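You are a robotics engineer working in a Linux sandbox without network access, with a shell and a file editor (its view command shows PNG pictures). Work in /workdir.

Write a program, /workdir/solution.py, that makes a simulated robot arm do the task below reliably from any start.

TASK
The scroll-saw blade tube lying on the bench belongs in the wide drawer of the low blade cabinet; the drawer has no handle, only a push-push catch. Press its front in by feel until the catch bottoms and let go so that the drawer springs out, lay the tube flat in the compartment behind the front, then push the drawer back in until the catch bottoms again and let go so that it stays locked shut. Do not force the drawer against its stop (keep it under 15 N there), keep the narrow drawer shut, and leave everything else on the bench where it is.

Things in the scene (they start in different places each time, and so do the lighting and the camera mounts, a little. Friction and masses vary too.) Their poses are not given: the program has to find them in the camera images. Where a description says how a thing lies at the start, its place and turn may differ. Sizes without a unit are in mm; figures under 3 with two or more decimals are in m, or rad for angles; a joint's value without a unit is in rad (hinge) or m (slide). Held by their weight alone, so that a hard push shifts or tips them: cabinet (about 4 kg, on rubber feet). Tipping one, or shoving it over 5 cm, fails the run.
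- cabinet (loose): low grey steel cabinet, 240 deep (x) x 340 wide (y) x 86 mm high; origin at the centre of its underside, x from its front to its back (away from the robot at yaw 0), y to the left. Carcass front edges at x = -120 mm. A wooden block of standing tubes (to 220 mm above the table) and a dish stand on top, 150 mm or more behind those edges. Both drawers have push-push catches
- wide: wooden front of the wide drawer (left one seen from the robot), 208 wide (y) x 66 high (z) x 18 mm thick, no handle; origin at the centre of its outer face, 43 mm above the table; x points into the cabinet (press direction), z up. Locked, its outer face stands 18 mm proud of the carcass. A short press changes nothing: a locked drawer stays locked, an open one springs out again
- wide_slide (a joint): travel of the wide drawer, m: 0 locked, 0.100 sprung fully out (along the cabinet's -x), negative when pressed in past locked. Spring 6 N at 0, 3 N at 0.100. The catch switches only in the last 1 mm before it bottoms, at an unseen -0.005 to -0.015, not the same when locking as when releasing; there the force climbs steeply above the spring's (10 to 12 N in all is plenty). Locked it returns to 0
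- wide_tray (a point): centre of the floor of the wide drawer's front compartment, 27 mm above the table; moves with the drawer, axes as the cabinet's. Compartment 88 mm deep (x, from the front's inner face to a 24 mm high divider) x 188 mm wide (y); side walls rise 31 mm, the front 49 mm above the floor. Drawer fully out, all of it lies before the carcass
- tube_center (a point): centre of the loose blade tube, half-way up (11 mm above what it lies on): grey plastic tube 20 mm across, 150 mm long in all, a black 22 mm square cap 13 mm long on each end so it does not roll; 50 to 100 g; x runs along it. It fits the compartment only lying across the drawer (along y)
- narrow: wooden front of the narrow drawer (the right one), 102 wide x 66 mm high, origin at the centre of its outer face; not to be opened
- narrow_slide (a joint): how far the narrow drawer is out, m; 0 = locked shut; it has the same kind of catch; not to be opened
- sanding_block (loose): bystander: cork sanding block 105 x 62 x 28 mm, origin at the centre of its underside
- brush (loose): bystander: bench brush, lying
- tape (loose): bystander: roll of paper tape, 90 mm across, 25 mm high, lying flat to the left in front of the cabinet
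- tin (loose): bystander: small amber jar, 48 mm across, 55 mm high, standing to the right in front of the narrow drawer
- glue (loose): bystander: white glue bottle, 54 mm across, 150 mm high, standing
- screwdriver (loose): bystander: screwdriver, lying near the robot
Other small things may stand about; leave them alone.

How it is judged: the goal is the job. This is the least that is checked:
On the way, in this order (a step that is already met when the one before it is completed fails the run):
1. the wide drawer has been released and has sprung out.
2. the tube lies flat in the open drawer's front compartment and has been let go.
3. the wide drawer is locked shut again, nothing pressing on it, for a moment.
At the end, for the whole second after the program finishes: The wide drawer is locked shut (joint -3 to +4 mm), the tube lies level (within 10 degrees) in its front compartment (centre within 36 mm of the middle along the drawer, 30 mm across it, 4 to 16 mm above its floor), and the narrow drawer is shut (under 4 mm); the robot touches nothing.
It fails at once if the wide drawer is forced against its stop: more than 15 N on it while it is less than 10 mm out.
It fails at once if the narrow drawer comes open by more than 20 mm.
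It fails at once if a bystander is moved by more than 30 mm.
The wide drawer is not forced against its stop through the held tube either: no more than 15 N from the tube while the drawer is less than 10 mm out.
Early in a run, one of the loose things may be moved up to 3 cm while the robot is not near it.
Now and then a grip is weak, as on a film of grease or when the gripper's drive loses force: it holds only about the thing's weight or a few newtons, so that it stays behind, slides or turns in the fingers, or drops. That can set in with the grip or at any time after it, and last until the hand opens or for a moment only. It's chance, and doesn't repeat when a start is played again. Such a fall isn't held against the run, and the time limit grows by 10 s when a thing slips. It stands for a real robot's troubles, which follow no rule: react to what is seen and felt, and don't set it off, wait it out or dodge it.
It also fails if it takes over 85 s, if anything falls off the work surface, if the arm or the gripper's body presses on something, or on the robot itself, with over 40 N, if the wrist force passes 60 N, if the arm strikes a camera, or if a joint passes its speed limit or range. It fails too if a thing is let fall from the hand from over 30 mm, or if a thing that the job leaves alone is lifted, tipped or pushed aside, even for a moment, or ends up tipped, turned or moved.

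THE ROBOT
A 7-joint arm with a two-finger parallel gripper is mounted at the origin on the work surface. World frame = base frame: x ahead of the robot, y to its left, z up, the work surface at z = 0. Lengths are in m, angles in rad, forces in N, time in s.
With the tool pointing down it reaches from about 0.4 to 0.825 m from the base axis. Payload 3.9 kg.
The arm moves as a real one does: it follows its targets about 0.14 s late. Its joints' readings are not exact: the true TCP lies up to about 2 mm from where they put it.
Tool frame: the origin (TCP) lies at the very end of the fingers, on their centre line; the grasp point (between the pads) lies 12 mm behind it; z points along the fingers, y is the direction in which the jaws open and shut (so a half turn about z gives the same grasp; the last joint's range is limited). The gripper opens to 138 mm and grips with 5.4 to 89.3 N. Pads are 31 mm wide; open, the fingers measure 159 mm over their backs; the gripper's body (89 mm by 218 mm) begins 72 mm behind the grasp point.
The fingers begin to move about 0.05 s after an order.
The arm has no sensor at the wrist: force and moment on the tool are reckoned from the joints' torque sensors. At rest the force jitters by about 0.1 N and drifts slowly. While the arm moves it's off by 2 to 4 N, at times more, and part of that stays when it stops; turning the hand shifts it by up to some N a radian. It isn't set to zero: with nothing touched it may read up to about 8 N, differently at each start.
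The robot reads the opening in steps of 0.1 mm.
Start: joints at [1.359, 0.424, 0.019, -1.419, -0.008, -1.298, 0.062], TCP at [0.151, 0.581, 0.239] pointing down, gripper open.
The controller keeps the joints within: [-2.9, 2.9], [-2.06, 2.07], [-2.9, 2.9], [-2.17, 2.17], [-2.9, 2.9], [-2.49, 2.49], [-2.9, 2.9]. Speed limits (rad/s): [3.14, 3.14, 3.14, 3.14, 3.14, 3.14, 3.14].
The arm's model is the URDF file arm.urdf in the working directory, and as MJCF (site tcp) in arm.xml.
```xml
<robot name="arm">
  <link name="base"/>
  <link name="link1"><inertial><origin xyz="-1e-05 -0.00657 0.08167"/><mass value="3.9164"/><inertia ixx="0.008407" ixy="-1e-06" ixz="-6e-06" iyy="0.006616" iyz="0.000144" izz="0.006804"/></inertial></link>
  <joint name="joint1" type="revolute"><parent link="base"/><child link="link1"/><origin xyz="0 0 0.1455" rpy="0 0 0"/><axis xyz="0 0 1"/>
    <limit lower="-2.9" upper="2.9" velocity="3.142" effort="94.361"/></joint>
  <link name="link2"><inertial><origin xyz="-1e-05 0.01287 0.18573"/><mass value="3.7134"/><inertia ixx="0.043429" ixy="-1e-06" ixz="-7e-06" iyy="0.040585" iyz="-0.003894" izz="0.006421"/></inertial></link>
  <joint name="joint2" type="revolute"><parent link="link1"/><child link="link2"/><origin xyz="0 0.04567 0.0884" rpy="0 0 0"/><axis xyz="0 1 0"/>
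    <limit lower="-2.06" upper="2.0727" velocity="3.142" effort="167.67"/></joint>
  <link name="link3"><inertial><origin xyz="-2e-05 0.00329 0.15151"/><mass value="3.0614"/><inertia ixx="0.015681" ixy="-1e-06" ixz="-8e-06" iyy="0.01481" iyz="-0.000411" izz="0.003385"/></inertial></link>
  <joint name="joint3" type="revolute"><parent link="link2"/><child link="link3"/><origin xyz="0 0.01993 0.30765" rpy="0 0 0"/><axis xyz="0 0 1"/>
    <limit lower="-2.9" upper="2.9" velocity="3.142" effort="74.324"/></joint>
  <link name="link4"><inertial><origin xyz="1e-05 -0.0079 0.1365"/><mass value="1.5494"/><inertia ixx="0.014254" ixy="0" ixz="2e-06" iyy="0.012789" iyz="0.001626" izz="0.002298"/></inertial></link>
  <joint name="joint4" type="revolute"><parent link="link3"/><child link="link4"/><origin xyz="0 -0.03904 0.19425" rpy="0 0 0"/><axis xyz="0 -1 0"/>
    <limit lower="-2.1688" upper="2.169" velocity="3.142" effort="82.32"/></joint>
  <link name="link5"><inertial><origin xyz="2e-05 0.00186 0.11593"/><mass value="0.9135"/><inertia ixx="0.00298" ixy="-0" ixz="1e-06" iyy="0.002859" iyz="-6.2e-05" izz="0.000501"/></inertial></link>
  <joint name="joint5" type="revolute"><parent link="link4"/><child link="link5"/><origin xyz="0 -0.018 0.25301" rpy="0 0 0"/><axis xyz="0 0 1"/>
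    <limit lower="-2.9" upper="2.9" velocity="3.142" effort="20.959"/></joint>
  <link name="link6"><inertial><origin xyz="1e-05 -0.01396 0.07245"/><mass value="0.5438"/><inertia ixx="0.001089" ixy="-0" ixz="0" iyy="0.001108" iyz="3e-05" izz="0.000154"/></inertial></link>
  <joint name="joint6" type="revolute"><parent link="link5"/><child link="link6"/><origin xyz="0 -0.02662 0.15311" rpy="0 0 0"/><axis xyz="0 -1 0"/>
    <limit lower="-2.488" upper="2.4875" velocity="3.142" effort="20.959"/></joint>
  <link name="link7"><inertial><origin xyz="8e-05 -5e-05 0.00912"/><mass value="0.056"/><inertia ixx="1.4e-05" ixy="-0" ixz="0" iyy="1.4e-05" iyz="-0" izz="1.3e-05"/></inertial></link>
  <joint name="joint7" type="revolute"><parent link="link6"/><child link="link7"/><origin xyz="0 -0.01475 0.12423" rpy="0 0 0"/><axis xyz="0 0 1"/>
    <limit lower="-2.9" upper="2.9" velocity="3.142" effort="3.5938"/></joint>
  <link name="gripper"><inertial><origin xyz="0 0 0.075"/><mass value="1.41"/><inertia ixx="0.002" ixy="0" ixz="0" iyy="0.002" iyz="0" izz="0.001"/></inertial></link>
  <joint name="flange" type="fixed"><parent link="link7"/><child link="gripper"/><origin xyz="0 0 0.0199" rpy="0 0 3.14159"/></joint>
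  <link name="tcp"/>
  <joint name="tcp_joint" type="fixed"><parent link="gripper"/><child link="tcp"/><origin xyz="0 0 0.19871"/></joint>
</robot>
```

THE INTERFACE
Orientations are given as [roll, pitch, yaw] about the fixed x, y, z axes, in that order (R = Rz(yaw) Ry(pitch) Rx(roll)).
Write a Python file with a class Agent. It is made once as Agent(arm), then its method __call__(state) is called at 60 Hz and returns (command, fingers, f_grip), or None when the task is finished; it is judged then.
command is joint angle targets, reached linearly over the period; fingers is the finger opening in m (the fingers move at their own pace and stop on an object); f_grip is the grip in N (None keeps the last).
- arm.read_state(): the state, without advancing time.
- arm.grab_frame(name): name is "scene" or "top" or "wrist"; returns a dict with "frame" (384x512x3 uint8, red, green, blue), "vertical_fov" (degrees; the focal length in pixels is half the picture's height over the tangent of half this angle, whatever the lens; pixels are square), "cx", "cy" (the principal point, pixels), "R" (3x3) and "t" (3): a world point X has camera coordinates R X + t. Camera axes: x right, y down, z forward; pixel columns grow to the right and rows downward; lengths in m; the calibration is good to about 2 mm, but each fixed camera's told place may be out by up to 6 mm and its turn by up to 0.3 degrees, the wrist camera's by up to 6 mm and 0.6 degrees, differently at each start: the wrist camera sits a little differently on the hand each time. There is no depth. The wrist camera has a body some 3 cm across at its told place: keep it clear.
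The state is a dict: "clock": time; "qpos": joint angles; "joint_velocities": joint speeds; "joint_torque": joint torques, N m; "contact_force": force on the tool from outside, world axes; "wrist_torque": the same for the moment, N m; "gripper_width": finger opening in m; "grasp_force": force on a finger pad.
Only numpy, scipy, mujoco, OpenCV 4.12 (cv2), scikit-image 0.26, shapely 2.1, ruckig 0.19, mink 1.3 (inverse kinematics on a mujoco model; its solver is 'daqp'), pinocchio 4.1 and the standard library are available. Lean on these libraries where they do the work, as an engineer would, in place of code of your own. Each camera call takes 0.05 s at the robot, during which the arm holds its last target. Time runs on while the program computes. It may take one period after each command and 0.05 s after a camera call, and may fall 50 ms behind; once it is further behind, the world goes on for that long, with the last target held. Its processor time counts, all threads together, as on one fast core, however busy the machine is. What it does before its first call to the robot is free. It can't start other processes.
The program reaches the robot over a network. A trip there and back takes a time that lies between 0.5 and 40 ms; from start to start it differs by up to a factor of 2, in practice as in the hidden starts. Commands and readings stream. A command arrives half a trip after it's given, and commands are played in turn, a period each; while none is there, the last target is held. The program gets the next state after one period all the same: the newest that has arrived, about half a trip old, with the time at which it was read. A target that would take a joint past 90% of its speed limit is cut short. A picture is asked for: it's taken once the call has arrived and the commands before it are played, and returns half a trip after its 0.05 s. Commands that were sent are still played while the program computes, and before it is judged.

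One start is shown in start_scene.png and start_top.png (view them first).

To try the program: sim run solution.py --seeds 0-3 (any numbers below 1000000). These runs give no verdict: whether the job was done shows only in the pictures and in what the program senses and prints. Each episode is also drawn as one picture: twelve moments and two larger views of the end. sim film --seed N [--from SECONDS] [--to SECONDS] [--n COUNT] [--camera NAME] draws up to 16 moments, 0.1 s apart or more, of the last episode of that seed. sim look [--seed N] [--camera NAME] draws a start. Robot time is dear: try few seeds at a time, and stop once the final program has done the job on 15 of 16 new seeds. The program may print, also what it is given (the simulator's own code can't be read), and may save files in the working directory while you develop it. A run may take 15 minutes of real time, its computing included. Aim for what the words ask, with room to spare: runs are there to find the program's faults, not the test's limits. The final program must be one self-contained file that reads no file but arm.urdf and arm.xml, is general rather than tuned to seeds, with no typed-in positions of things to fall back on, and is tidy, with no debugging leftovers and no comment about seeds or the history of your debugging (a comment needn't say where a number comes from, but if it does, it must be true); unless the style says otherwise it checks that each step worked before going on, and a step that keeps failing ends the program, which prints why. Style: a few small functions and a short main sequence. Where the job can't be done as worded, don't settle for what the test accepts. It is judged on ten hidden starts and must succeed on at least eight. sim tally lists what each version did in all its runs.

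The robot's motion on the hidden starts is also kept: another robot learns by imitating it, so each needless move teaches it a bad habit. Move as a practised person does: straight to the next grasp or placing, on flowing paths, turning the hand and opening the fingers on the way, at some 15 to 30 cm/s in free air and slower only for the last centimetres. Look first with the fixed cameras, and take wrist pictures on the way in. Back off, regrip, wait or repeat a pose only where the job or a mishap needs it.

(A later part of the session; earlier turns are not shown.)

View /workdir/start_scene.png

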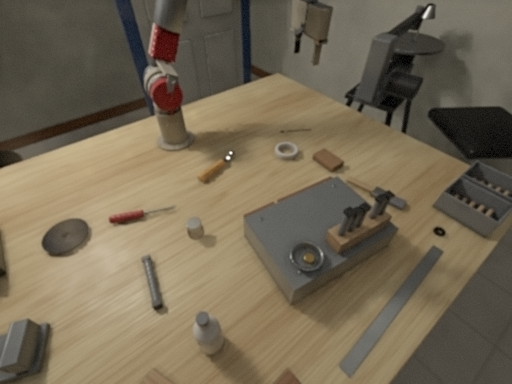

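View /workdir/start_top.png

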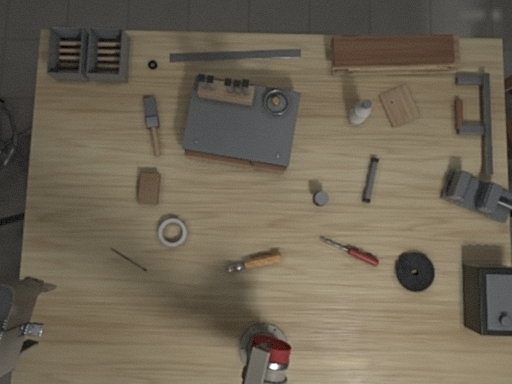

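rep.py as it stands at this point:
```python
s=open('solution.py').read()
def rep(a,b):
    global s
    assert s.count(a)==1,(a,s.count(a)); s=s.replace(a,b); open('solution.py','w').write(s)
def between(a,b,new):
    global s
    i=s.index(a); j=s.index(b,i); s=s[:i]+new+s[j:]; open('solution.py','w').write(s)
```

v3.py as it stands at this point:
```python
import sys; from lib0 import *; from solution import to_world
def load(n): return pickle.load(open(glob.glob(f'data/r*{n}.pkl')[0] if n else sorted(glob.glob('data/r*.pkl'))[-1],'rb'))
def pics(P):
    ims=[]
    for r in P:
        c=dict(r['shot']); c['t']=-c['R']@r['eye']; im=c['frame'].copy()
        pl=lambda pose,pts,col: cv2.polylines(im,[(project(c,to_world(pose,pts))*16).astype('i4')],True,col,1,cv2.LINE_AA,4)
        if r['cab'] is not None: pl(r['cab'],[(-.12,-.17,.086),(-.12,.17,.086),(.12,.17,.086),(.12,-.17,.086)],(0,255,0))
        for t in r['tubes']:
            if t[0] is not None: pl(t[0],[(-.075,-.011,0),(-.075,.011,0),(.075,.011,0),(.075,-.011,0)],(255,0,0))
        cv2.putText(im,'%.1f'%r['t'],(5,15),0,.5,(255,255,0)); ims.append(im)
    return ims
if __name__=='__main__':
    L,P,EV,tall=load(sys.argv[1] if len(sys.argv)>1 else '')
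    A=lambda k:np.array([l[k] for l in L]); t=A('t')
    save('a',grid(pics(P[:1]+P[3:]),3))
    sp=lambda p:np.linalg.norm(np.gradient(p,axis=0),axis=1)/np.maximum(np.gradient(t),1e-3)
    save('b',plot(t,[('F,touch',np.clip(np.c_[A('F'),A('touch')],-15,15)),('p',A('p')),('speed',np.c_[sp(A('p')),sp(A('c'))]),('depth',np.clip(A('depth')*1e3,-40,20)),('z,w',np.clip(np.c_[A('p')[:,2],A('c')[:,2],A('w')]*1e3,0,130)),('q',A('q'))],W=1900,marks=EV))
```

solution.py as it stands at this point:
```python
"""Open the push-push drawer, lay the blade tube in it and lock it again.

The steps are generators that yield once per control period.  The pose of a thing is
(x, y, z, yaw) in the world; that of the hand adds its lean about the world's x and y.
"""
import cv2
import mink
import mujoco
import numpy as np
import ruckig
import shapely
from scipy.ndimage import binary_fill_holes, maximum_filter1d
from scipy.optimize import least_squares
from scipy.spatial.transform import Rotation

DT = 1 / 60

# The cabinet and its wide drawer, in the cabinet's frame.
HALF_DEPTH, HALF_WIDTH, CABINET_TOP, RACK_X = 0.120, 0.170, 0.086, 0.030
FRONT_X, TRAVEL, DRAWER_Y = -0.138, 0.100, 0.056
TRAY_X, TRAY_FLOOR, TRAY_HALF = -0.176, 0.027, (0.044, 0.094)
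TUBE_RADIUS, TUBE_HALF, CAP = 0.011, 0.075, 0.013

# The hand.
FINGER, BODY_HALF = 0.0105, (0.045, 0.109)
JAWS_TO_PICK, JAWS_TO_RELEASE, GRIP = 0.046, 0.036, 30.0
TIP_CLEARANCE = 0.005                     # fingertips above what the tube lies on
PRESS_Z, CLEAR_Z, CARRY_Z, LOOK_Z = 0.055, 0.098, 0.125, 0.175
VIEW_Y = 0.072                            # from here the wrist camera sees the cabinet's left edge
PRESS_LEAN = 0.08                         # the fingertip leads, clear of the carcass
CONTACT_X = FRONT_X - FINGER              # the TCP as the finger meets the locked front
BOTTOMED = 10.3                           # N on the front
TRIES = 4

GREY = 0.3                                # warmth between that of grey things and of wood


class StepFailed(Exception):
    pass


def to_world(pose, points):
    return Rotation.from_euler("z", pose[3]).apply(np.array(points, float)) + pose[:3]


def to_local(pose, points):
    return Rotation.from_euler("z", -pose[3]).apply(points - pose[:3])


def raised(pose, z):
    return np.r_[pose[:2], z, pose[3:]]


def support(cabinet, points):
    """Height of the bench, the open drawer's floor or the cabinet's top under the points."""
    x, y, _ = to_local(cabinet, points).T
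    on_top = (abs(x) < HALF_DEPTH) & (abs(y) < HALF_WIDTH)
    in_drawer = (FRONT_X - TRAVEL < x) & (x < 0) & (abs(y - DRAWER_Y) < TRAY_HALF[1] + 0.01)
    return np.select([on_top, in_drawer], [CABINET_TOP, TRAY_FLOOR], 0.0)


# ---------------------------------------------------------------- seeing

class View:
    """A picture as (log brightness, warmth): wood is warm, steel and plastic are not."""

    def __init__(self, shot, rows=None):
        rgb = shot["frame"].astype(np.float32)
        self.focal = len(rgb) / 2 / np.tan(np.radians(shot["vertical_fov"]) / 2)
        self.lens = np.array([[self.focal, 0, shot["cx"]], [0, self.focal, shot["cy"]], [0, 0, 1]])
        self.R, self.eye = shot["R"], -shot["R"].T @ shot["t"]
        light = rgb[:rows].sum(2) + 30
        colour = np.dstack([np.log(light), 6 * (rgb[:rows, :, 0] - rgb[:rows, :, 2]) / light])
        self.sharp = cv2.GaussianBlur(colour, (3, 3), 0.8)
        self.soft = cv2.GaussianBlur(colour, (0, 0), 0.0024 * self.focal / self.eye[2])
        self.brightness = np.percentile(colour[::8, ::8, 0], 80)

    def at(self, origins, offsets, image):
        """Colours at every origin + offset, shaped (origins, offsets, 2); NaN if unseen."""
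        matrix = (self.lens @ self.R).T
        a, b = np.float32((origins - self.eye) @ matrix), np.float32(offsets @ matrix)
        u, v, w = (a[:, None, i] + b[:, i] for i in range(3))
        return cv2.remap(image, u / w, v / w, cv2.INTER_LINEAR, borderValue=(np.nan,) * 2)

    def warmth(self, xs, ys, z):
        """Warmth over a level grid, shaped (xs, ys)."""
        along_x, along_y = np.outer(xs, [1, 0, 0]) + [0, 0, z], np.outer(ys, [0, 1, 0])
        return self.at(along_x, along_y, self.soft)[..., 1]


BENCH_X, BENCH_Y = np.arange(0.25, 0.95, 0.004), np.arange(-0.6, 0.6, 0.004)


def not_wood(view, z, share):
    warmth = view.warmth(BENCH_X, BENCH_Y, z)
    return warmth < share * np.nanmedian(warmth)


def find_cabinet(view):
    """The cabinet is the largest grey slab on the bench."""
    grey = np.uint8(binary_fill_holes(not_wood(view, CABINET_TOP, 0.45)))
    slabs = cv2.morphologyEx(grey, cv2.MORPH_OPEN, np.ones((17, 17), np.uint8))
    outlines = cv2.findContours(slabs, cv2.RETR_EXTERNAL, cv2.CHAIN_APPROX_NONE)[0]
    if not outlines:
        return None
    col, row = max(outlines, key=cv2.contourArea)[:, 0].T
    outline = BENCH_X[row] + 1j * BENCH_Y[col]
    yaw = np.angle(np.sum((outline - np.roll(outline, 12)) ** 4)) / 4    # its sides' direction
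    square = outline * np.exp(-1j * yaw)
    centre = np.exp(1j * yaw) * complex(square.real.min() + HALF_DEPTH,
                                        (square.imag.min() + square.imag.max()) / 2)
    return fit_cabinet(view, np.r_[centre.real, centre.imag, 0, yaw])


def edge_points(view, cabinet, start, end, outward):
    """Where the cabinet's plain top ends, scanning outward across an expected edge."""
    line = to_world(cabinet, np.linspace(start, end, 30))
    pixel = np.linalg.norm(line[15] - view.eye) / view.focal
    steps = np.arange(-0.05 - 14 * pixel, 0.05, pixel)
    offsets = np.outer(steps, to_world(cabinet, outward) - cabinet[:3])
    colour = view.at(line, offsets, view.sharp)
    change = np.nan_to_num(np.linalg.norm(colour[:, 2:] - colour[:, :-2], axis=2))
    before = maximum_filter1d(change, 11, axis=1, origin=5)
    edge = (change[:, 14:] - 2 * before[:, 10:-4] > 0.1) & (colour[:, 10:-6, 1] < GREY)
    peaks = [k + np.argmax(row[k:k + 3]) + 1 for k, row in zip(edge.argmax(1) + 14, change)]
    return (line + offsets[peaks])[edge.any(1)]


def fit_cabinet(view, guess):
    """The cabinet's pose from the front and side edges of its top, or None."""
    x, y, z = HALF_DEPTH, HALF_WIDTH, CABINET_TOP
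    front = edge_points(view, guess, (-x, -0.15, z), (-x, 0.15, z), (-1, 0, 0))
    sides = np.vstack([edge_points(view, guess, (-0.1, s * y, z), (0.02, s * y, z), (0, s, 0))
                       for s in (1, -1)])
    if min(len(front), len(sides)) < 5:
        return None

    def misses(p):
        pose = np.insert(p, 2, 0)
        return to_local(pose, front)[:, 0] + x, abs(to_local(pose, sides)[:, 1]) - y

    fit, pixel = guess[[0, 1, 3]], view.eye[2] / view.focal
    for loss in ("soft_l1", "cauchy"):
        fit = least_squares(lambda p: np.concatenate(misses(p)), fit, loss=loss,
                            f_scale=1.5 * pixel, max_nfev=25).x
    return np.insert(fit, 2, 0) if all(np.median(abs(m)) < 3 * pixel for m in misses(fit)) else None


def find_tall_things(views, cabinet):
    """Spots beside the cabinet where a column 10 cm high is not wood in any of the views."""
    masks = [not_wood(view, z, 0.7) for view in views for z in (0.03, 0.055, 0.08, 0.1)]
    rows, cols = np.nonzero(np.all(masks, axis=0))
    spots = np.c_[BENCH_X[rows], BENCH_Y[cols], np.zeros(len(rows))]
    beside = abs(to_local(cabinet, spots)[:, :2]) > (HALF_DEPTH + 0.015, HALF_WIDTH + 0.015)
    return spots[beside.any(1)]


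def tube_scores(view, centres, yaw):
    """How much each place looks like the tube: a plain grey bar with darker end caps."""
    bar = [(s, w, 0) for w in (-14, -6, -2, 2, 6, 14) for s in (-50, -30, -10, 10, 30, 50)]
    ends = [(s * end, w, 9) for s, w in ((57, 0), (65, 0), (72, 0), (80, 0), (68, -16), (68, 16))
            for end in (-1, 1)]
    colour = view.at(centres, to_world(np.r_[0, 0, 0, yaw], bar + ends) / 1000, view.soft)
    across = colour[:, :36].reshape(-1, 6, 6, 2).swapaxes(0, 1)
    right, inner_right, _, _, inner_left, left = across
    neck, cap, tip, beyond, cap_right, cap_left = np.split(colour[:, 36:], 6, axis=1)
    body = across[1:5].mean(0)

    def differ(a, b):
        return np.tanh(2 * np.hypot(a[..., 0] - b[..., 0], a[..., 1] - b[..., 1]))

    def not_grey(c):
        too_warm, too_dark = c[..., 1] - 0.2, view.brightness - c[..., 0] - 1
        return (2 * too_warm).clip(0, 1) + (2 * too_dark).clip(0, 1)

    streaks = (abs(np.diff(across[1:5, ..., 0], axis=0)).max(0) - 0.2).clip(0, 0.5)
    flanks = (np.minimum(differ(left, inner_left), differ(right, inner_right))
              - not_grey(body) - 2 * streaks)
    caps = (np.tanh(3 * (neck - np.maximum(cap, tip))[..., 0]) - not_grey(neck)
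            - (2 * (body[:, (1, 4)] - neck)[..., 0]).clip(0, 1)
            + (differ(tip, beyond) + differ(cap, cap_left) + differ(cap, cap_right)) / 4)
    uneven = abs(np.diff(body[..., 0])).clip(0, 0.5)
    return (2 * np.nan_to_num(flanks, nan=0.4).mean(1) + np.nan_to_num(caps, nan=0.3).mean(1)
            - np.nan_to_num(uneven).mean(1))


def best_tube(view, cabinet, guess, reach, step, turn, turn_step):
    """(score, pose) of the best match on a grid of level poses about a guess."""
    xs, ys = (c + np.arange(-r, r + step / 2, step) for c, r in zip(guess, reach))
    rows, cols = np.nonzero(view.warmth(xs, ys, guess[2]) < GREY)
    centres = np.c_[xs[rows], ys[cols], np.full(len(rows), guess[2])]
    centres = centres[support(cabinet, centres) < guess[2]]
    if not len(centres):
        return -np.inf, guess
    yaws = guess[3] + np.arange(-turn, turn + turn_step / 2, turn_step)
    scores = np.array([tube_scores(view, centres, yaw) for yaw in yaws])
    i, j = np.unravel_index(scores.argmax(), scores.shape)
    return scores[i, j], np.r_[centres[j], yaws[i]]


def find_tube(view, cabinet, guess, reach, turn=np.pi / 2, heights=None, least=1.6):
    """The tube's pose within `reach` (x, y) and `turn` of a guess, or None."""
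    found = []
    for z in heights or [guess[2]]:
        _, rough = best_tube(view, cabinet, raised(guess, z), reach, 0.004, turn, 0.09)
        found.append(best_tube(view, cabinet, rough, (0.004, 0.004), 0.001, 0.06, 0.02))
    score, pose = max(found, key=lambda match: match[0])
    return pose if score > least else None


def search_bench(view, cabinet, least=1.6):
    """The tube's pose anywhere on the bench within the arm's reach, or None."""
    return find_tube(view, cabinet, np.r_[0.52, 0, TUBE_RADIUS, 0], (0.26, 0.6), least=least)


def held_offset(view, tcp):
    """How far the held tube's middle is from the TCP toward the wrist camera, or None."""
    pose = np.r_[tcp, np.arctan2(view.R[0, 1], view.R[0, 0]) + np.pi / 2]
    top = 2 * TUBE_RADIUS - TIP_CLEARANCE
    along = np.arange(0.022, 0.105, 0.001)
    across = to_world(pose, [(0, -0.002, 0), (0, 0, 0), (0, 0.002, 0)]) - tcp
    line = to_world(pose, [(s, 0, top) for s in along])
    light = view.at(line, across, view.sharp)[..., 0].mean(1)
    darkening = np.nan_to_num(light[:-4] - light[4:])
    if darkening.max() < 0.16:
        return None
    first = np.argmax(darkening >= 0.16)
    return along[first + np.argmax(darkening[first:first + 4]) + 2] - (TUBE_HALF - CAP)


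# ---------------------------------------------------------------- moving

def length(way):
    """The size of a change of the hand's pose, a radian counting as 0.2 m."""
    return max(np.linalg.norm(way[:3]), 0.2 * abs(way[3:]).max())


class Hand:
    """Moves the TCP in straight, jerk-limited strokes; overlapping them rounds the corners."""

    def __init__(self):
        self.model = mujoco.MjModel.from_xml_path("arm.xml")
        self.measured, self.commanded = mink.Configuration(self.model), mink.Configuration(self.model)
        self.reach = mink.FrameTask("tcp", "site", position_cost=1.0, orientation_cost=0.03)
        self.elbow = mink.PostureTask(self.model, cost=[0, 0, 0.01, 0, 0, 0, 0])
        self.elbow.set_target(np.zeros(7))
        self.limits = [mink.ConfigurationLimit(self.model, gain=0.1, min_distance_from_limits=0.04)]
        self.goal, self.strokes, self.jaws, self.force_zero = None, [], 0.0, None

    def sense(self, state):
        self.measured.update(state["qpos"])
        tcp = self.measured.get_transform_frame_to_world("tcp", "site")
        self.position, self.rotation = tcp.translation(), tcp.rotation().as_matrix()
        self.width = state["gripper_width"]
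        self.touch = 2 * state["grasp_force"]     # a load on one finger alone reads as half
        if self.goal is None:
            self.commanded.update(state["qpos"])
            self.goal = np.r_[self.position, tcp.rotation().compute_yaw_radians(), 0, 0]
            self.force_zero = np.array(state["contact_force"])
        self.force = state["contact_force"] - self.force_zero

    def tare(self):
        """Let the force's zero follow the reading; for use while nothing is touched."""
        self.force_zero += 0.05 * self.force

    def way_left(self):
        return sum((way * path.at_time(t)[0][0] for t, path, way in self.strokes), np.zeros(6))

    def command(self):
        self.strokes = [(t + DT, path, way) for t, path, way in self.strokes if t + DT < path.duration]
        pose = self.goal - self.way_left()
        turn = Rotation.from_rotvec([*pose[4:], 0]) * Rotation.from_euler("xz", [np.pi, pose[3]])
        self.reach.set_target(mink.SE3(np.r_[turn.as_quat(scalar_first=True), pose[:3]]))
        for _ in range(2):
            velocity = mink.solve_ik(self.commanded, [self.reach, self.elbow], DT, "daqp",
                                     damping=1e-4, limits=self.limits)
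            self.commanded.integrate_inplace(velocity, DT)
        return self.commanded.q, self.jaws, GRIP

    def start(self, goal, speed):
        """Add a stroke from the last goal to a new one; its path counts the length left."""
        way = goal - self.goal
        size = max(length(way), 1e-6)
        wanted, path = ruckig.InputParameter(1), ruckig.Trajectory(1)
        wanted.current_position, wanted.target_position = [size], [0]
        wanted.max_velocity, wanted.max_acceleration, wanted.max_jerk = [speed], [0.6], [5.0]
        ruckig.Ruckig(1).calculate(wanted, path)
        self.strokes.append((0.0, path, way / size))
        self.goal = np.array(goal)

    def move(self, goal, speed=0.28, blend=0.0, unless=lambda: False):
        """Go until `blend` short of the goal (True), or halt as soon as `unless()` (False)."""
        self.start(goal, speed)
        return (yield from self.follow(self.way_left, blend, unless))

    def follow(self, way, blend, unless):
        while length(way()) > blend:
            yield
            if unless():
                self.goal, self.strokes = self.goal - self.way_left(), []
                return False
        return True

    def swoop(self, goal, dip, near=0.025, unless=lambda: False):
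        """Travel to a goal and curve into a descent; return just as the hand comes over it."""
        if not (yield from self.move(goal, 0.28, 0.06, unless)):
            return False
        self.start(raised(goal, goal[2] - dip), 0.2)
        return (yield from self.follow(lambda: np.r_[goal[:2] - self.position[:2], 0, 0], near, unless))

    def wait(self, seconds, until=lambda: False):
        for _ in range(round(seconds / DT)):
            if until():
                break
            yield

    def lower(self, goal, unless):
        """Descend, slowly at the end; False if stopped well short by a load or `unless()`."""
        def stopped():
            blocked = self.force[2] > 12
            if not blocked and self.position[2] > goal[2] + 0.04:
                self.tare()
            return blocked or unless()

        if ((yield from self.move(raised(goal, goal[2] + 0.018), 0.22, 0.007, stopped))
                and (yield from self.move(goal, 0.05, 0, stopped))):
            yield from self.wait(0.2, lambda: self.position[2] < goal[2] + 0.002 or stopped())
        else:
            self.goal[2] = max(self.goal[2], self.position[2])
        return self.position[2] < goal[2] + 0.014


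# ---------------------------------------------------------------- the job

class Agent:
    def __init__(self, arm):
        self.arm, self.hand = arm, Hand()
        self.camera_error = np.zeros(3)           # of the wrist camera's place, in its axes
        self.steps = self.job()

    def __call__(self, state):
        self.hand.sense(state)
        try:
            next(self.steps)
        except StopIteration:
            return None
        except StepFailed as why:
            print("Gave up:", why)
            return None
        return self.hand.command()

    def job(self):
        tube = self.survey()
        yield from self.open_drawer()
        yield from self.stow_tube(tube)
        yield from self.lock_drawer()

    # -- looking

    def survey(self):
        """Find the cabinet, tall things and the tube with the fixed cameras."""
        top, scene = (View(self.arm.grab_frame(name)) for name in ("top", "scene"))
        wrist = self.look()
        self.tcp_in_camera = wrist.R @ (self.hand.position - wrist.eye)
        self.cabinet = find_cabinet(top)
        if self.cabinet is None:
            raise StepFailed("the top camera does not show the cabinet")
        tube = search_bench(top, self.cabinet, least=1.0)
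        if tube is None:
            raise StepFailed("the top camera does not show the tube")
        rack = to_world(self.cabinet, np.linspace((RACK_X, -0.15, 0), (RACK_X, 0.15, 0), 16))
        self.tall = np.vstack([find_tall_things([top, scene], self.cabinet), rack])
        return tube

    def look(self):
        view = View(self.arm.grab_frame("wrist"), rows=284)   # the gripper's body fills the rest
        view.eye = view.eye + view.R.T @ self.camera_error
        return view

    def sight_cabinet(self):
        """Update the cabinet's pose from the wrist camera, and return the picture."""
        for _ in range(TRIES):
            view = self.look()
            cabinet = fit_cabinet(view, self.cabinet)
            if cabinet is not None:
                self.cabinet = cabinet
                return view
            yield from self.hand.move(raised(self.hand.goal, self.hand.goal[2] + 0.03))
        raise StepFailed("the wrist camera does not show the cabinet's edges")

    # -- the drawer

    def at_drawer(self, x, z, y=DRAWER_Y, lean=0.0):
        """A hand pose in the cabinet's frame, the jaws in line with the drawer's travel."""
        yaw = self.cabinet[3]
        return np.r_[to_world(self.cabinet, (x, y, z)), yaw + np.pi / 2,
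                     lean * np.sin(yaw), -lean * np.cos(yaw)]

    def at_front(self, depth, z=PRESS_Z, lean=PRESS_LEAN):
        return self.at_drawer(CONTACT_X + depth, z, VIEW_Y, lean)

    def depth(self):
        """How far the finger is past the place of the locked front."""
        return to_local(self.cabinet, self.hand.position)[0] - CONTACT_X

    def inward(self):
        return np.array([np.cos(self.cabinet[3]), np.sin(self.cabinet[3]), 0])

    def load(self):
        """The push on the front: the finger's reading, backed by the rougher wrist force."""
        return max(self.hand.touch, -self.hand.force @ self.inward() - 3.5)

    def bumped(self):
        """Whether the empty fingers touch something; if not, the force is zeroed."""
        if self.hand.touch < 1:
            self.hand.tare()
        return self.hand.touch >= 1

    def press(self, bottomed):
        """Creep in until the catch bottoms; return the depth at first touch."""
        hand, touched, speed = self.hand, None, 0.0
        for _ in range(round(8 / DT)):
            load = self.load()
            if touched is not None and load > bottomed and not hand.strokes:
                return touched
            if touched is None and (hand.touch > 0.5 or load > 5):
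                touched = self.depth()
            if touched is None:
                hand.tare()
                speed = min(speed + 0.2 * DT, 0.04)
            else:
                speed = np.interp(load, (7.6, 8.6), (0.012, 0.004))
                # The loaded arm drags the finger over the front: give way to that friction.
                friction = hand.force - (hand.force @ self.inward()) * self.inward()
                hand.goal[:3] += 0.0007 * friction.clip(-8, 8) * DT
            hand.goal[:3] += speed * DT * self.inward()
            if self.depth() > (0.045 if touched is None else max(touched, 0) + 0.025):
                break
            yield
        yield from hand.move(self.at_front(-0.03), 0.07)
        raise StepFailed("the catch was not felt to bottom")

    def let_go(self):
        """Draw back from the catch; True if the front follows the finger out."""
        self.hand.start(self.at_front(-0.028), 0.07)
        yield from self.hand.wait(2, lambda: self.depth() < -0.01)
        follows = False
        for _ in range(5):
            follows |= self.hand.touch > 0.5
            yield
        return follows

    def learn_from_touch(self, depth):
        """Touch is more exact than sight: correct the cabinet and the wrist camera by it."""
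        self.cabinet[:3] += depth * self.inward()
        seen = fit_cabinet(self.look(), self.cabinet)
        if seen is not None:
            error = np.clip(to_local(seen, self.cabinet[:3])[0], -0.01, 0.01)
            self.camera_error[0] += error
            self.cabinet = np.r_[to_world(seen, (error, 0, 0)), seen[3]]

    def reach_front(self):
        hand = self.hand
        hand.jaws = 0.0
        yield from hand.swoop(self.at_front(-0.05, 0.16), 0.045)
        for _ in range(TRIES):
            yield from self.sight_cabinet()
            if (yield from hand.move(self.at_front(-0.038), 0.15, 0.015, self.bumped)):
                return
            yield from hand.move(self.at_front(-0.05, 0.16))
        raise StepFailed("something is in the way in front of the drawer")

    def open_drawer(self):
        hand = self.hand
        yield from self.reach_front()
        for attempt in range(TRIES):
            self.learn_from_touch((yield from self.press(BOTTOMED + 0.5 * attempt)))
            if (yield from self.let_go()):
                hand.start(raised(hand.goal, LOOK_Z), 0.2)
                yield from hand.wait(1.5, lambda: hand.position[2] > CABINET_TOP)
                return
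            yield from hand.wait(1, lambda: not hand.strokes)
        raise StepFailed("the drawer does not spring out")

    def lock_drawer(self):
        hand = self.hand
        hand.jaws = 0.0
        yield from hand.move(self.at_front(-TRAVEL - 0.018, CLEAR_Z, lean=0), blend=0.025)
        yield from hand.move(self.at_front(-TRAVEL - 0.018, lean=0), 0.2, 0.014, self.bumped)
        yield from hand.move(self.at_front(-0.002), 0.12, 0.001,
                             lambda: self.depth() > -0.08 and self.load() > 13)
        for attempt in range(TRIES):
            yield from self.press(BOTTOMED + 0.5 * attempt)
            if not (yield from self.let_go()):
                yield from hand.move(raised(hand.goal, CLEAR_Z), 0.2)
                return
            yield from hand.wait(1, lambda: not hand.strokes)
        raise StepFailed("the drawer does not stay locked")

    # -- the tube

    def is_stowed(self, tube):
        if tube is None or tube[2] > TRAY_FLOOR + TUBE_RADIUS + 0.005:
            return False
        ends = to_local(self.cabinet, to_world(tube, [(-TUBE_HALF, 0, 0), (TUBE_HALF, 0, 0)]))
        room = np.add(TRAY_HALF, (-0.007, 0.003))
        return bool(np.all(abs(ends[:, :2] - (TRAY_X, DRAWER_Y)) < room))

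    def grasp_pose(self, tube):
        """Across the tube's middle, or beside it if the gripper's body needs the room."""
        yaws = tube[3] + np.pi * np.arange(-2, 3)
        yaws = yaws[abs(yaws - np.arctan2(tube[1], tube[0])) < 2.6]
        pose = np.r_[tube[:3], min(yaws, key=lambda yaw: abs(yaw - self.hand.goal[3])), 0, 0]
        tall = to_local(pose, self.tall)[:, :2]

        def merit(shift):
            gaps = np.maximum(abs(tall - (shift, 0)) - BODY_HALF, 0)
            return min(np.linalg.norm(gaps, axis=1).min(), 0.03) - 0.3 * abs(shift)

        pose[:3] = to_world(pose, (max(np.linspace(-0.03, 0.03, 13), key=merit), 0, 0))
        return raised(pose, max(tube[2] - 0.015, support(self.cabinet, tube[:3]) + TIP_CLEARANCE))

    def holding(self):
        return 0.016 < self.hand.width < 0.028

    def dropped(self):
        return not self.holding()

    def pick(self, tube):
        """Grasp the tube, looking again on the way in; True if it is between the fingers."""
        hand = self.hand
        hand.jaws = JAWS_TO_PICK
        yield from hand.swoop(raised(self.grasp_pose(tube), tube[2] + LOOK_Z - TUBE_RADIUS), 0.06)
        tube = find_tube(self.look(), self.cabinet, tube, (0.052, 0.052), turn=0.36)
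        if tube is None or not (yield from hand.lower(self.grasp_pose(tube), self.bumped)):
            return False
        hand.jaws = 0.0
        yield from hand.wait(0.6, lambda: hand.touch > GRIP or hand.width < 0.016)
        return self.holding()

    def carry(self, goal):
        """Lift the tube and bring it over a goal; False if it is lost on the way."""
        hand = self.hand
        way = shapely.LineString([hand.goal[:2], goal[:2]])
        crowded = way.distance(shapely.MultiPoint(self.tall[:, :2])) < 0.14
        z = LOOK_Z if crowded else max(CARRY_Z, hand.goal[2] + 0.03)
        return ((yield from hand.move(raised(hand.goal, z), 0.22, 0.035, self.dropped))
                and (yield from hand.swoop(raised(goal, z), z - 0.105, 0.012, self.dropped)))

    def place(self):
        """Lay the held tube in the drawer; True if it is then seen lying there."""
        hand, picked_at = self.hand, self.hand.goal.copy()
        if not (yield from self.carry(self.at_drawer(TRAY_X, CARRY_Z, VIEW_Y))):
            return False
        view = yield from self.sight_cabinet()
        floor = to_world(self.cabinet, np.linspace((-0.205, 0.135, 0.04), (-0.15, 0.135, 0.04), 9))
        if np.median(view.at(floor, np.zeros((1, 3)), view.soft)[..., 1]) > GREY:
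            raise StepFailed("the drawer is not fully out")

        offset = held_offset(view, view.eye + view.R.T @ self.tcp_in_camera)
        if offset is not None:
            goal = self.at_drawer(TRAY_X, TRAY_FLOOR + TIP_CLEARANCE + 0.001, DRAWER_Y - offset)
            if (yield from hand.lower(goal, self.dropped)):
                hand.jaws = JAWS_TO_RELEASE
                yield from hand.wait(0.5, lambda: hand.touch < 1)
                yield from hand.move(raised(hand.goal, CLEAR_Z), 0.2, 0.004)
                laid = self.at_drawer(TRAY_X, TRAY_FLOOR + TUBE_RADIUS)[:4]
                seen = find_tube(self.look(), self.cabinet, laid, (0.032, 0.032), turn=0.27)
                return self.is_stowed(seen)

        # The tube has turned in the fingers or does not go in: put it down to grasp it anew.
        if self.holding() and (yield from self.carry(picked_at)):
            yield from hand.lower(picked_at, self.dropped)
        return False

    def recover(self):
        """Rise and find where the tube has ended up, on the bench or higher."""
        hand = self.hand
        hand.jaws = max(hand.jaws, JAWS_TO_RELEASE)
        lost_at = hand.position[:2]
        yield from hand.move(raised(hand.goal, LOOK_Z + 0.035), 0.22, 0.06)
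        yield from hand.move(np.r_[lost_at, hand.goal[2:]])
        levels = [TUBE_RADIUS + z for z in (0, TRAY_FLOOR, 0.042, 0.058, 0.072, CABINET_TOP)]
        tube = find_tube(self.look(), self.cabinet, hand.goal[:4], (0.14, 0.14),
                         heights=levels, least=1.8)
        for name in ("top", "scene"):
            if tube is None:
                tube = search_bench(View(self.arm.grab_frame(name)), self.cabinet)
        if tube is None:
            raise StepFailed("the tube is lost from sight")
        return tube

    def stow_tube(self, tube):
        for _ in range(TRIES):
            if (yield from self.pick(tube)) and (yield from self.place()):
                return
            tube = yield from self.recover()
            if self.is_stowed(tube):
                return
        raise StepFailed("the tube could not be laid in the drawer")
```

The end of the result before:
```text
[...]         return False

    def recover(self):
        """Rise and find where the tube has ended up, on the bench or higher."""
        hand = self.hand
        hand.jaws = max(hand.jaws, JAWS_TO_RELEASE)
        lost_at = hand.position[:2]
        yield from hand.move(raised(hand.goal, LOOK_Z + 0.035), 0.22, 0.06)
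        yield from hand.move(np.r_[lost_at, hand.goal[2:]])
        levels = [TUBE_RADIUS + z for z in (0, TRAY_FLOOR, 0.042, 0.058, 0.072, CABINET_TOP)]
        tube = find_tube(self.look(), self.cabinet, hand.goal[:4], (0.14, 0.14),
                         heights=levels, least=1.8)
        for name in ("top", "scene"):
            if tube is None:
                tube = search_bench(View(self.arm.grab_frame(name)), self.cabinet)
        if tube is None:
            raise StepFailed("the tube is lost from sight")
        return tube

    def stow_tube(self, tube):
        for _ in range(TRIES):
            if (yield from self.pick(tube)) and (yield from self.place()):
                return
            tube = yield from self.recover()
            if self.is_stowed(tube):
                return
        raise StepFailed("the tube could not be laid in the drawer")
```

```bash
cd /workdir; python - <<'E'
from rep import *
rep("self.position, self.rotation = tcp.translation(), tcp.rotation().as_matrix()\n        self.width = state[\"gripper_width\"]","self.position, self.width = tcp.translation(), state[\"gripper_width\"]")
rep("        while length(way()) > blend:","        while self.strokes and length(way()) > blend:")
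rep('''        self.model = mujoco.MjModel.from_xml_path("arm.xml")
        self.measured, self.commanded = mink.Configuration(self.model), mink.Configuration(self.model)
''','''        model = mujoco.MjModel.from_xml_path("arm.xml")
        self.measured, self.commanded = mink.Configuration(model), mink.Configuration(model)
        # The turn costs little, so that the hand leans where the elbow can fold no further.
''')
rep("PostureTask(self.model","PostureTask(model"); rep("ConfigurationLimit(self.model","ConfigurationLimit(model")
rep('''        yield from hand.move(self.at_front(-TRAVEL - 0.018, lean=0), 0.2, 0.014, self.bumped)
''','''        if not (yield from hand.move(self.at_front(-TRAVEL - 0.018, lean=0), 0.2, 0.014, self.bumped)):
            raise StepFailed("something is in the way in front of the open drawer")
''')
between("    def place(self)","    def recover",'''    def lay_down(self):
        """From over the drawer, lower the tube centred onto its floor; False if it can't."""
        view = yield from self.sight_cabinet()
        floor = to_world(self.cabinet, np.linspace((-0.205, 0.135, 0.04), (-0.15, 0.135, 0.04), 9))
        if np.median(view.at(floor, np.zeros((1, 3)), view.soft)[..., 1]) > GREY:
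            raise StepFailed("the drawer is not fully out")
        offset = held_offset(view, view.eye + view.R.T @ self.tcp_in_camera)
        if offset is None:
            return False
        goal = self.at_drawer(TRAY_X, TRAY_FLOOR + TIP_CLEARANCE + 0.001, DRAWER_Y - offset)
        return (yield from self.hand.lower(goal, self.dropped))

    def place(self):
        """Put the held tube in the drawer; True if it is then seen lying there."""
        hand, picked_at = self.hand, self.hand.goal.copy()
        over_tray = self.at_drawer(TRAY_X, CARRY_Z, VIEW_Y)
        if not ((yield from self.carry(over_tray)) and (yield from self.lay_down())):
            # A tube that has turned in the fingers is put back, to be grasped anew.
            if self.holding() and (yield from self.carry(picked_at)):
                yield from hand.lower(picked_at, self.dropped)
            return False
        hand.jaws = JAWS_TO_RELEASE
        yield from hand.wait(0.5, lambda: hand.touch < 1)
        yield from hand.move(raised(hand.goal, CLEAR_Z), 0.2, 0.004)
        laid = self.at_drawer(TRAY_X, TRAY_FLOOR + TUBE_RADIUS)[:4]
        return self.is_stowed(find_tube(self.look(), self.cabinet, laid, (0.032, 0.032), turn=0.27))

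''')
rep('''            tube = yield from self.recover()
''','''            print("The tube is not in the drawer yet: looking for it.")
            tube = yield from self.recover()
''')
rep('''        yield from self.lock_drawer()
''','''        yield from self.lock_drawer()
        print("Done: the tube is in the drawer and the drawer is locked.")
''')
rep('''    def at_front(self, depth, z=PRESS_Z, lean=PRESS_LEAN):
''','''    def at_front(self, depth, z=PRESS_Z, lean=PRESS_LEAN):
        """The pose for pressing, with the finger `depth` past the place of the locked front."""
''')
rep('''    def reach_front(self):
''','''    def reach_front(self):
        """Come down before the front, with room to spare should the cabinet have shifted."""
''')
rep('''    bar = [(s, w, 0)''','''    # Sample points in mm: (along the tube, across it, above its axis).
    bar = [(s, w, 0)''')
rep('''def not_wood(view, z, share):
''','''def not_wood(view, z, share):
    """Mask over the bench grid at height z: less warm than a share of the bench's warmth."""
''')
E
python - <<'E'
import subprocess, cv2, numpy as np
want={i:cv2.imread(f'pics/look_{i}.png').astype(float) for i in (54,21,44,46,69,27,30)}
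for i,im in want.items():
    for d in (0,-1,1,-2,2,-3,3):
        s=i+97+d; p=subprocess.run(f'sim look --seed {s} --camera top',shell=True,capture_output=True,text=True).stdout.split()[-1]
        if abs(cv2.imread(p)-im).mean()<4: print(i,s); break
E
```

```text
54 151
21 118
44 141
46 143
69 166
27 124
30 127
```

```bash
cd /workdir; cat solution.py devtail.py > dev.py; sim run dev.py --seeds 151,118,143,166 || true
```

```text
seed 151: ran (23.8 s)
  peaks (forces smoothed over 0.04 s; joint_speed as a share of its limit): {'wrist_N': 11.66, 'joint_speed': 0.35}
  printed:
    0.00 cab [0.6616 0.0019 0.     0.0552]
    0.00 tube [ 0.611  -0.331   0.011  -0.7308] [2.32]
    2.73 cab [ 0.6576 -0.006   0.      0.0422]
    5.96 press> 0.0046
    5.96 cab [ 0.6592 -0.0054  0.      0.043 ]
    6.83 let_go> True
    9.39 tube [ 0.624  -0.32    0.011  -0.7108] [2.81]
    13.97 cab [ 0.661  -0.0049  0.      0.0424]
    13.97 held 0.025
    15.95 tube [0.4818 0.0456 0.038  1.6132] [2.99]
    20.89 press> -0.0254
    21.81 let_go> False
    Done: the tube is in the drawer and the drawer is locked.
    peak touch 10.9  peak total 12.4  peak fz 7.6
    log 1799222606069957011
seed 118: ran (20.76 s, 0.44 s of it while the program computed)
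  peaks (forces smoothed over 0.04 s; joint_speed as a share of its limit): {'wrist_N': 15.7, 'joint_speed': 0.26}
  printed:
    0.00 cab [ 0.6386  0.0375  0.     -0.0887]
    0.00 tube [0.498  0.43   0.011  1.1292] [2.37]
    2.58 cab [ 0.6323  0.0338  0.     -0.1041]
    5.87 press> 0.0045
    5.87 cab [ 0.6354  0.0344  0.     -0.104 ]
    6.73 let_go> True
    8.75 tube [0.522  0.43   0.011  1.1292] [3.06]
    9.87 pick> False
    The tube is not in the drawer yet: looking for it.
    11.23 tube [0.521  0.4308 0.011  1.1284] [3.05, 1.44, 1.39, 1.58, 1.5, 1.49]
    11.23 tube [0.521  0.4308 0.011  1.1284] [3.04]
    12.54 pick> False
    The tube is not in the drawer yet: looking for it.
    13.91 tube [0.5212 0.431  0.011  1.1276] [3.03, 1.43, 1.36, 1.62, 1.51, 1.49]
    13.91 tube [0.5212 0.43   0.011  1.1276] [3.03]
    15.22 pick> False
    The tube is not in the drawer yet: looking for it.
    16.59 tube [0.521  0.4309 0.011  1.1368] [3.01, 1.39, 1.3, 1.5, 1.1, 1.48]
    16.59 tube [0.521  0.4309 0.011  1.1368] [3.03]
    17.91 pick> False
    The tube is not in the drawer yet: looking for it.
    19.27 tube [0.5204 0.4302 0.011  1.136 ] [3.01, 1.36, 1.3, 1.52, 1.52, 1.49]
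    Gave up: the tube could not be laid in the drawer
    peak touch 10.7  peak total 11.3  peak fz 7.1
    log 1799222600842505242
seed 143: ran (20.72 s)
  peaks (forces smoothed over 0.04 s; joint_speed as a share of its limit): {'wrist_N': 12.51, 'joint_speed': 0.32}
  printed:
    0.00 cab [0.6143 0.1312 0.     0.0447]
    0.00 tube [ 0.558   0.389   0.011  -0.5808] [1.96]
    2.25 cab [0.612  0.1231 0.     0.0373]
    5.01 press> 0.0011
    5.01 cab [0.6147 0.1248 0.     0.0406]
    5.80 let_go> True
    7.57 tube [ 0.575   0.363   0.011  -0.6208] [2.6]
    11.33 cab [0.6115 0.1236 0.     0.0369]
    11.33 held -0.006
    13.24 tube [0.4335 0.1711 0.038  1.5877] [2.35]
    17.87 press> -0.0255
    18.73 let_go> False
    Done: the tube is in the drawer and the drawer is locked.
    peak touch 10.7  peak total 11.5  peak fz 8.5
    log 1799222601510986530
seed 166: ran (21.64 s)
  peaks (forces smoothed over 0.04 s; joint_speed as a share of its limit): {'wrist_N': 11.56, 'joint_speed': 0.35}
  printed:
    0.00 cab [ 0.6702 -0.0733  0.     -0.0812]
    0.00 tube [ 0.527  -0.309   0.011  -0.6908] [2.46]
    2.92 cab [ 0.6724 -0.0754  0.     -0.0904]
    5.64 press> -0.0013
    5.64 cab [ 0.673  -0.0767  0.     -0.0987]
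    6.42 let_go> True
    8.83 tube [ 0.508  -0.326   0.011  -0.6208] [2.52]
    13.02 cab [ 0.6716 -0.0758  0.     -0.0945]
    13.02 held 0.0
    14.93 tube [ 0.5037 -0.0044  0.038   1.4963] [2.71]
    18.90 press> -0.0201
    19.65 let_go> False
    Done: the tube is in the drawer and the drawer is locked.
    peak touch 10.5  peak total 11.4  peak fz 6.2
    log 1799222603231540000
seed 118 drawn, picture: /workdir/pics/film_38_118.png
seed 143 drawn, picture: /workdir/pics/film_38_143.png
seed 151 drawn, picture: /workdir/pics/film_38_151.png
seed 166 drawn, picture: /workdir/pics/film_38_166.png
4 run
```

```bash
cd /workdir; python - <<'E'
from v3 import *
o=[]
for n,k in (('00842505242',(5,8)),('06069957011',(5,8)),('01510986530',(5,8))):
    L,P,EV,_=load(n); o+=pics(P[k[0]:k[1]])
save('d',grid(o,3))
L,P,EV,_=load('00842505242')
for l in L:
    if 9.6<l['t']<10.2: print(round(l['t'],2),l['p'].round(4),l['F'].round(1),round(l['touch'],1))
E
```

View /workdir/pics/d.png

```text
9.62 [0.52   0.4324 0.0388] [-2.  -0.1 -0.9] 0.0
9.63 [0.5204 0.4321 0.0367] [-0.8 -1.4 -0.5] 0.0
9.65 [0.5208 0.4318 0.0348] [-0.1 -0.8 -2.1] 0.0
9.67 [0.5212 0.4315 0.0331] [ 0.9  0.3 -2.2] 0.0
9.68 [0.5216 0.4312 0.0315] [-0.1  1.5 -1.4] 0.0
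9.7 [0.522  0.4309 0.03  ] [ 0.2  0.8 -1.9] 0.0
9.72 [0.5223 0.4306 0.0287] [ 0.3  0.3 -1. ] 0.0
9.73 [0.5227 0.4303 0.0274] [-0.1  1.3 -0.3] 0.0
9.75 [0.5231 0.43   0.0263] [ 0.3  0.7 -0. ] 0.0
9.77 [0.5234 0.4297 0.0252] [-0.2  1.3 -1.4] 0.0
9.78 [0.5237 0.4294 0.0241] [ 0.7  1.5 -0.3] 0.0
9.8 [0.524  0.4291 0.0231] [ 0.5  0.6 -0. ] 0.0
9.82 [0.5243 0.4288 0.0221] [ 0.7 -0.3  0.5] 0.0
9.83 [0.5245 0.4284 0.0212] [ 0.1 -0.1 -0.3] 0.0
9.85 [0.5248 0.4281 0.0202] [-0.1  0.5 -0.3] 0.0
9.87 [0.525  0.4278 0.0193] [-1.2  0.  14. ] 23.2
9.88 [0.5251 0.4279 0.0195] [-1.6 -1.   7.8] 2.4
9.9 [0.526  0.4282 0.0193] [-0.3  0.   9.9] 11.2
9.92 [0.5262 0.4283 0.0193] [-2.3 -1.4 10.5] 10.4
9.93 [0.5262 0.4284 0.0192] [-2.8 -1.6 17.3] 19.8
9.95 [0.5261 0.4283 0.0193] [ 0.4 -1.7  9.5] 10.1
9.97 [0.526  0.4284 0.0193] [ 0.  -1.1  9.5] 9.9
9.98 [0.5261 0.4284 0.0193] [-1.1 -0.7 13.8] 13.6
10.0 [0.5262 0.4283 0.0193] [-1.  -1.9 14.5] 14.6
10.02 [0.5261 0.4284 0.0193] [ 0.3 -1.6 10.6] 10.7
10.03 [0.5261 0.4284 0.0193] [-0.1 -1.6 10.8] 10.5
10.05 [0.5261 0.4284 0.0193] [-0.1 -1.1 12.8] 13.4
10.07 [0.5261 0.4283 0.0193] [-0.3 -1.1 12.2] 12.8
10.08 [0.5261 0.4283 0.0193] [-0.2 -1.1 10.7] 11.1
10.1 [0.5261 0.4284 0.0193] [-0.1 -1.1 10.7] 11.0
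10.12 [0.5261 0.4284 0.0193] [ 0.1 -1.  11.3] 11.9
10.13 [0.5261 0.4284 0.0193] [ 0.4 -1.1  9.1] 9.9
10.15 [0.526  0.4284 0.0194] [ 2.5 -0.5  3.7] 5.0
10.17 [0.5256 0.4282 0.0195] [2.7 0.1 1.7] 1.4
10.18 [0.525  0.4278 0.0195] [2.5 2.1 1.9] 2.8
```

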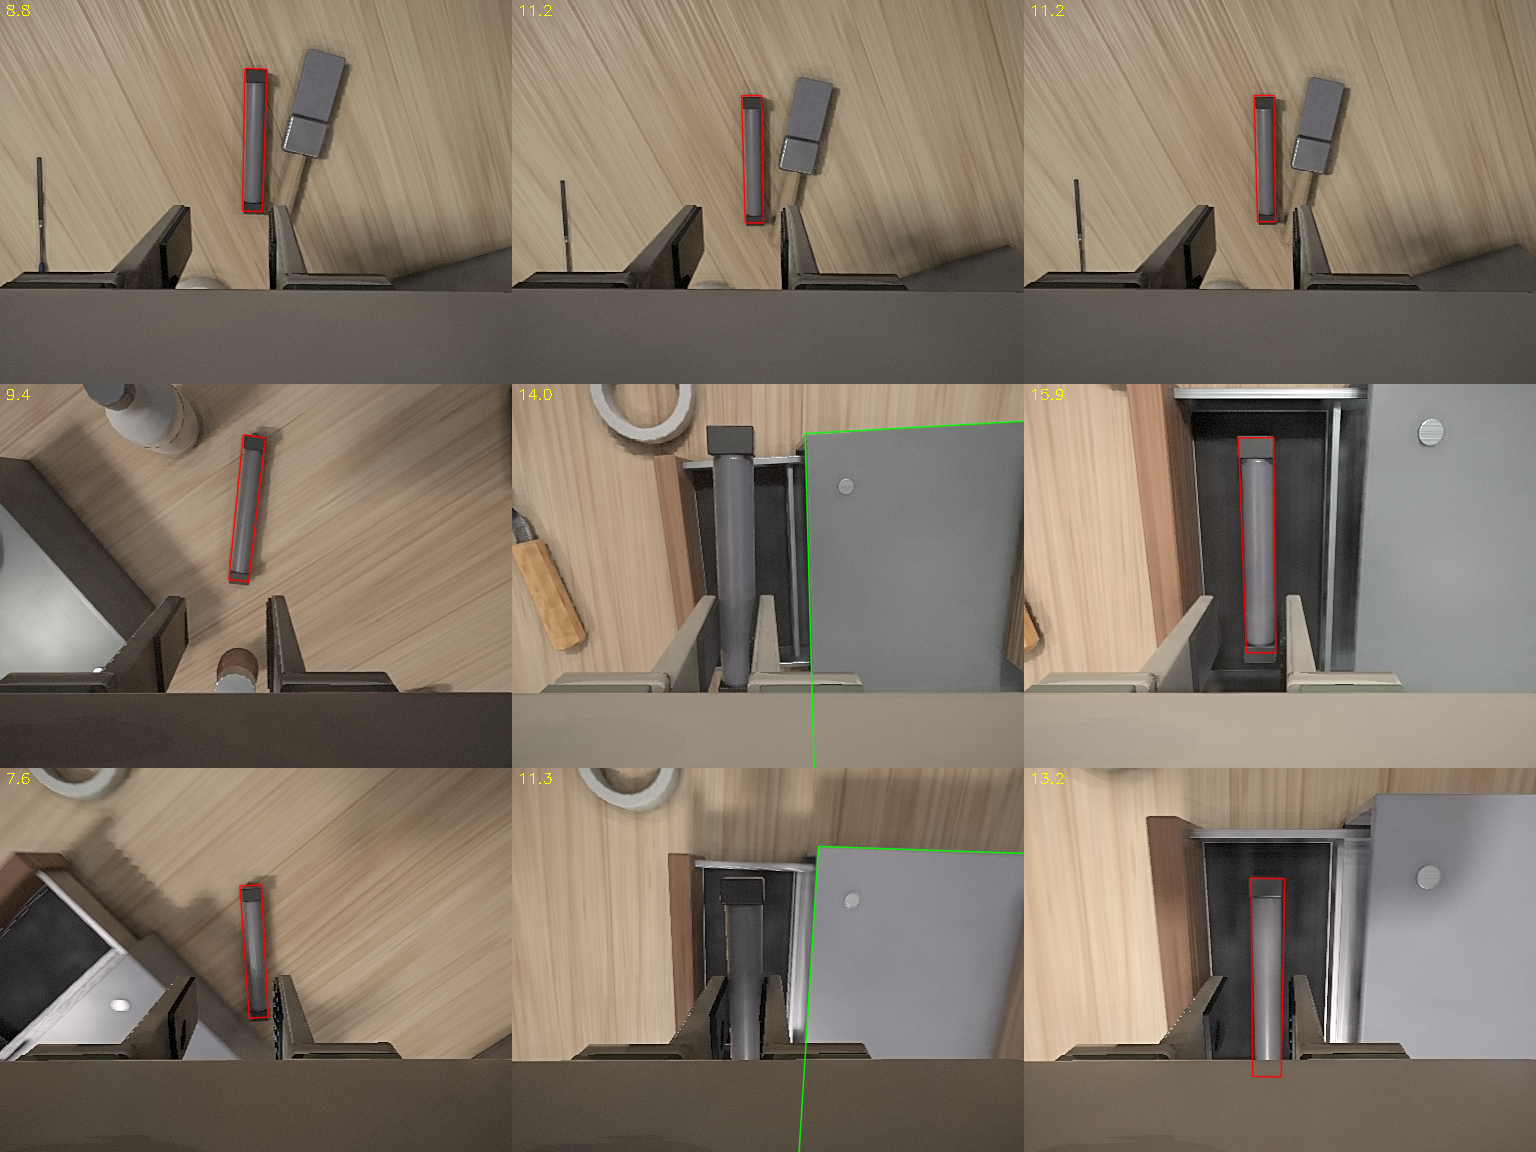

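```bash
cd /workdir; python - <<'E'
from v3 import *; import solution as S
for f in sorted(glob.glob('data/r*.pkl'))[7:]:
    L,P,EV,_=pickle.load(open(f,'rb'))
    for r in P[3:]:
        if r['tubes'] and r['tubes'][0][3].get('turn')==.36 and r['tubes'][0][0] is not None:
            T=r['tubes'][0][0]; seg=[l for l in L if r['t']<l['t']<r['t']+1.9 and l['tag']=='pick' and l['p'][2]<T[2]+.012]
            if not seg: continue
            e=np.array([S.to_local(T,l['p'])[1] for l in seg])*1e3
            v=S.View(r['shot'],284); v.eye=r['eye']
            w=v.at(S.to_world(T,[(s,0,0) for s in np.linspace(-.018,.018,7)]),S.to_world(T,[(0,k*y,0) for k in(-1,1) for y in np.arange(.022,.039,.004)])-T[:3],v.soft)[...,1]
            print(f[-9:-4],'track at top %.1f end %.1f'%(e[0],e[-1]),'warm %.2f %.2f med %.2f'%(np.nanmin(w),np.nanmax(w),np.nanmedian(v.soft[::8,::8,1])),[(round(l['w']*1e3),round(l['touch'],1)) for l in seg if l['touch']>0][:2])
E
```

```text
82964 track at top 0.3 end 0.1 warm 0.56 0.66 med 0.59 []
81353 track at top 0.6 end -1.3 warm 0.56 0.69 med 0.56 []
96507 track at top 0.6 end -0.5 warm 0.50 0.58 med 0.54 [(23, 2.6)]
82458 track at top -0.3 end 0.1 warm 0.53 0.59 med 0.58 []
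87453 track at top -0.8 end -0.4 warm 0.52 0.67 med 0.54 []
87453 track at top -1.6 end -0.0 warm 0.52 0.66 med 0.54 [(23, 0.1)]
97213 track at top -4.0 end -0.2 warm 0.47 0.58 med 0.51 []
97213 track at top -2.7 end -5.6 warm -0.12 0.04 med 0.37 [(46, 0.0), (46, 11.0)]
97213 track at top -1.2 end -0.1 warm 0.46 0.57 med 0.43 []
45773 track at top -0.8 end -0.9 warm 0.50 0.70 med 0.51 []
45773 track at top 0.6 end -0.7 warm 0.51 0.71 med 0.51 []
76277 track at top -2.1 end 0.0 warm 0.60 0.72 med 0.58 []
76277 track at top 0.4 end -0.4 warm 0.03 0.78 med 0.53 [(46, 0.0), (46, 0.0)]
37914 track at top -2.8 end 2.0 warm 0.56 0.68 med 0.55 [(23, 0.1)]
04830 track at top -2.6 end 0.1 warm 0.49 0.63 med 0.52 []
05242 track at top -2.6 end -3.3 warm 0.00 0.75 med 0.57 []
05242 track at top -0.9 end -0.7 warm 0.00 0.74 med 0.57 []
05242 track at top 0.2 end 0.1 warm -0.01 0.74 med 0.57 []
05242 track at top 0.4 end 0.6 warm -0.01 0.74 med 0.57 []
86530 track at top 0.3 end 0.9 warm 0.62 0.76 med 0.59 []
40000 track at top -5.2 end 2.3 warm 0.58 0.72 med 0.57 []
57011 track at top -0.6 end 1.9 warm 0.54 0.59 med 0.59 [(27, 0.1), (23, 0.2)]
```

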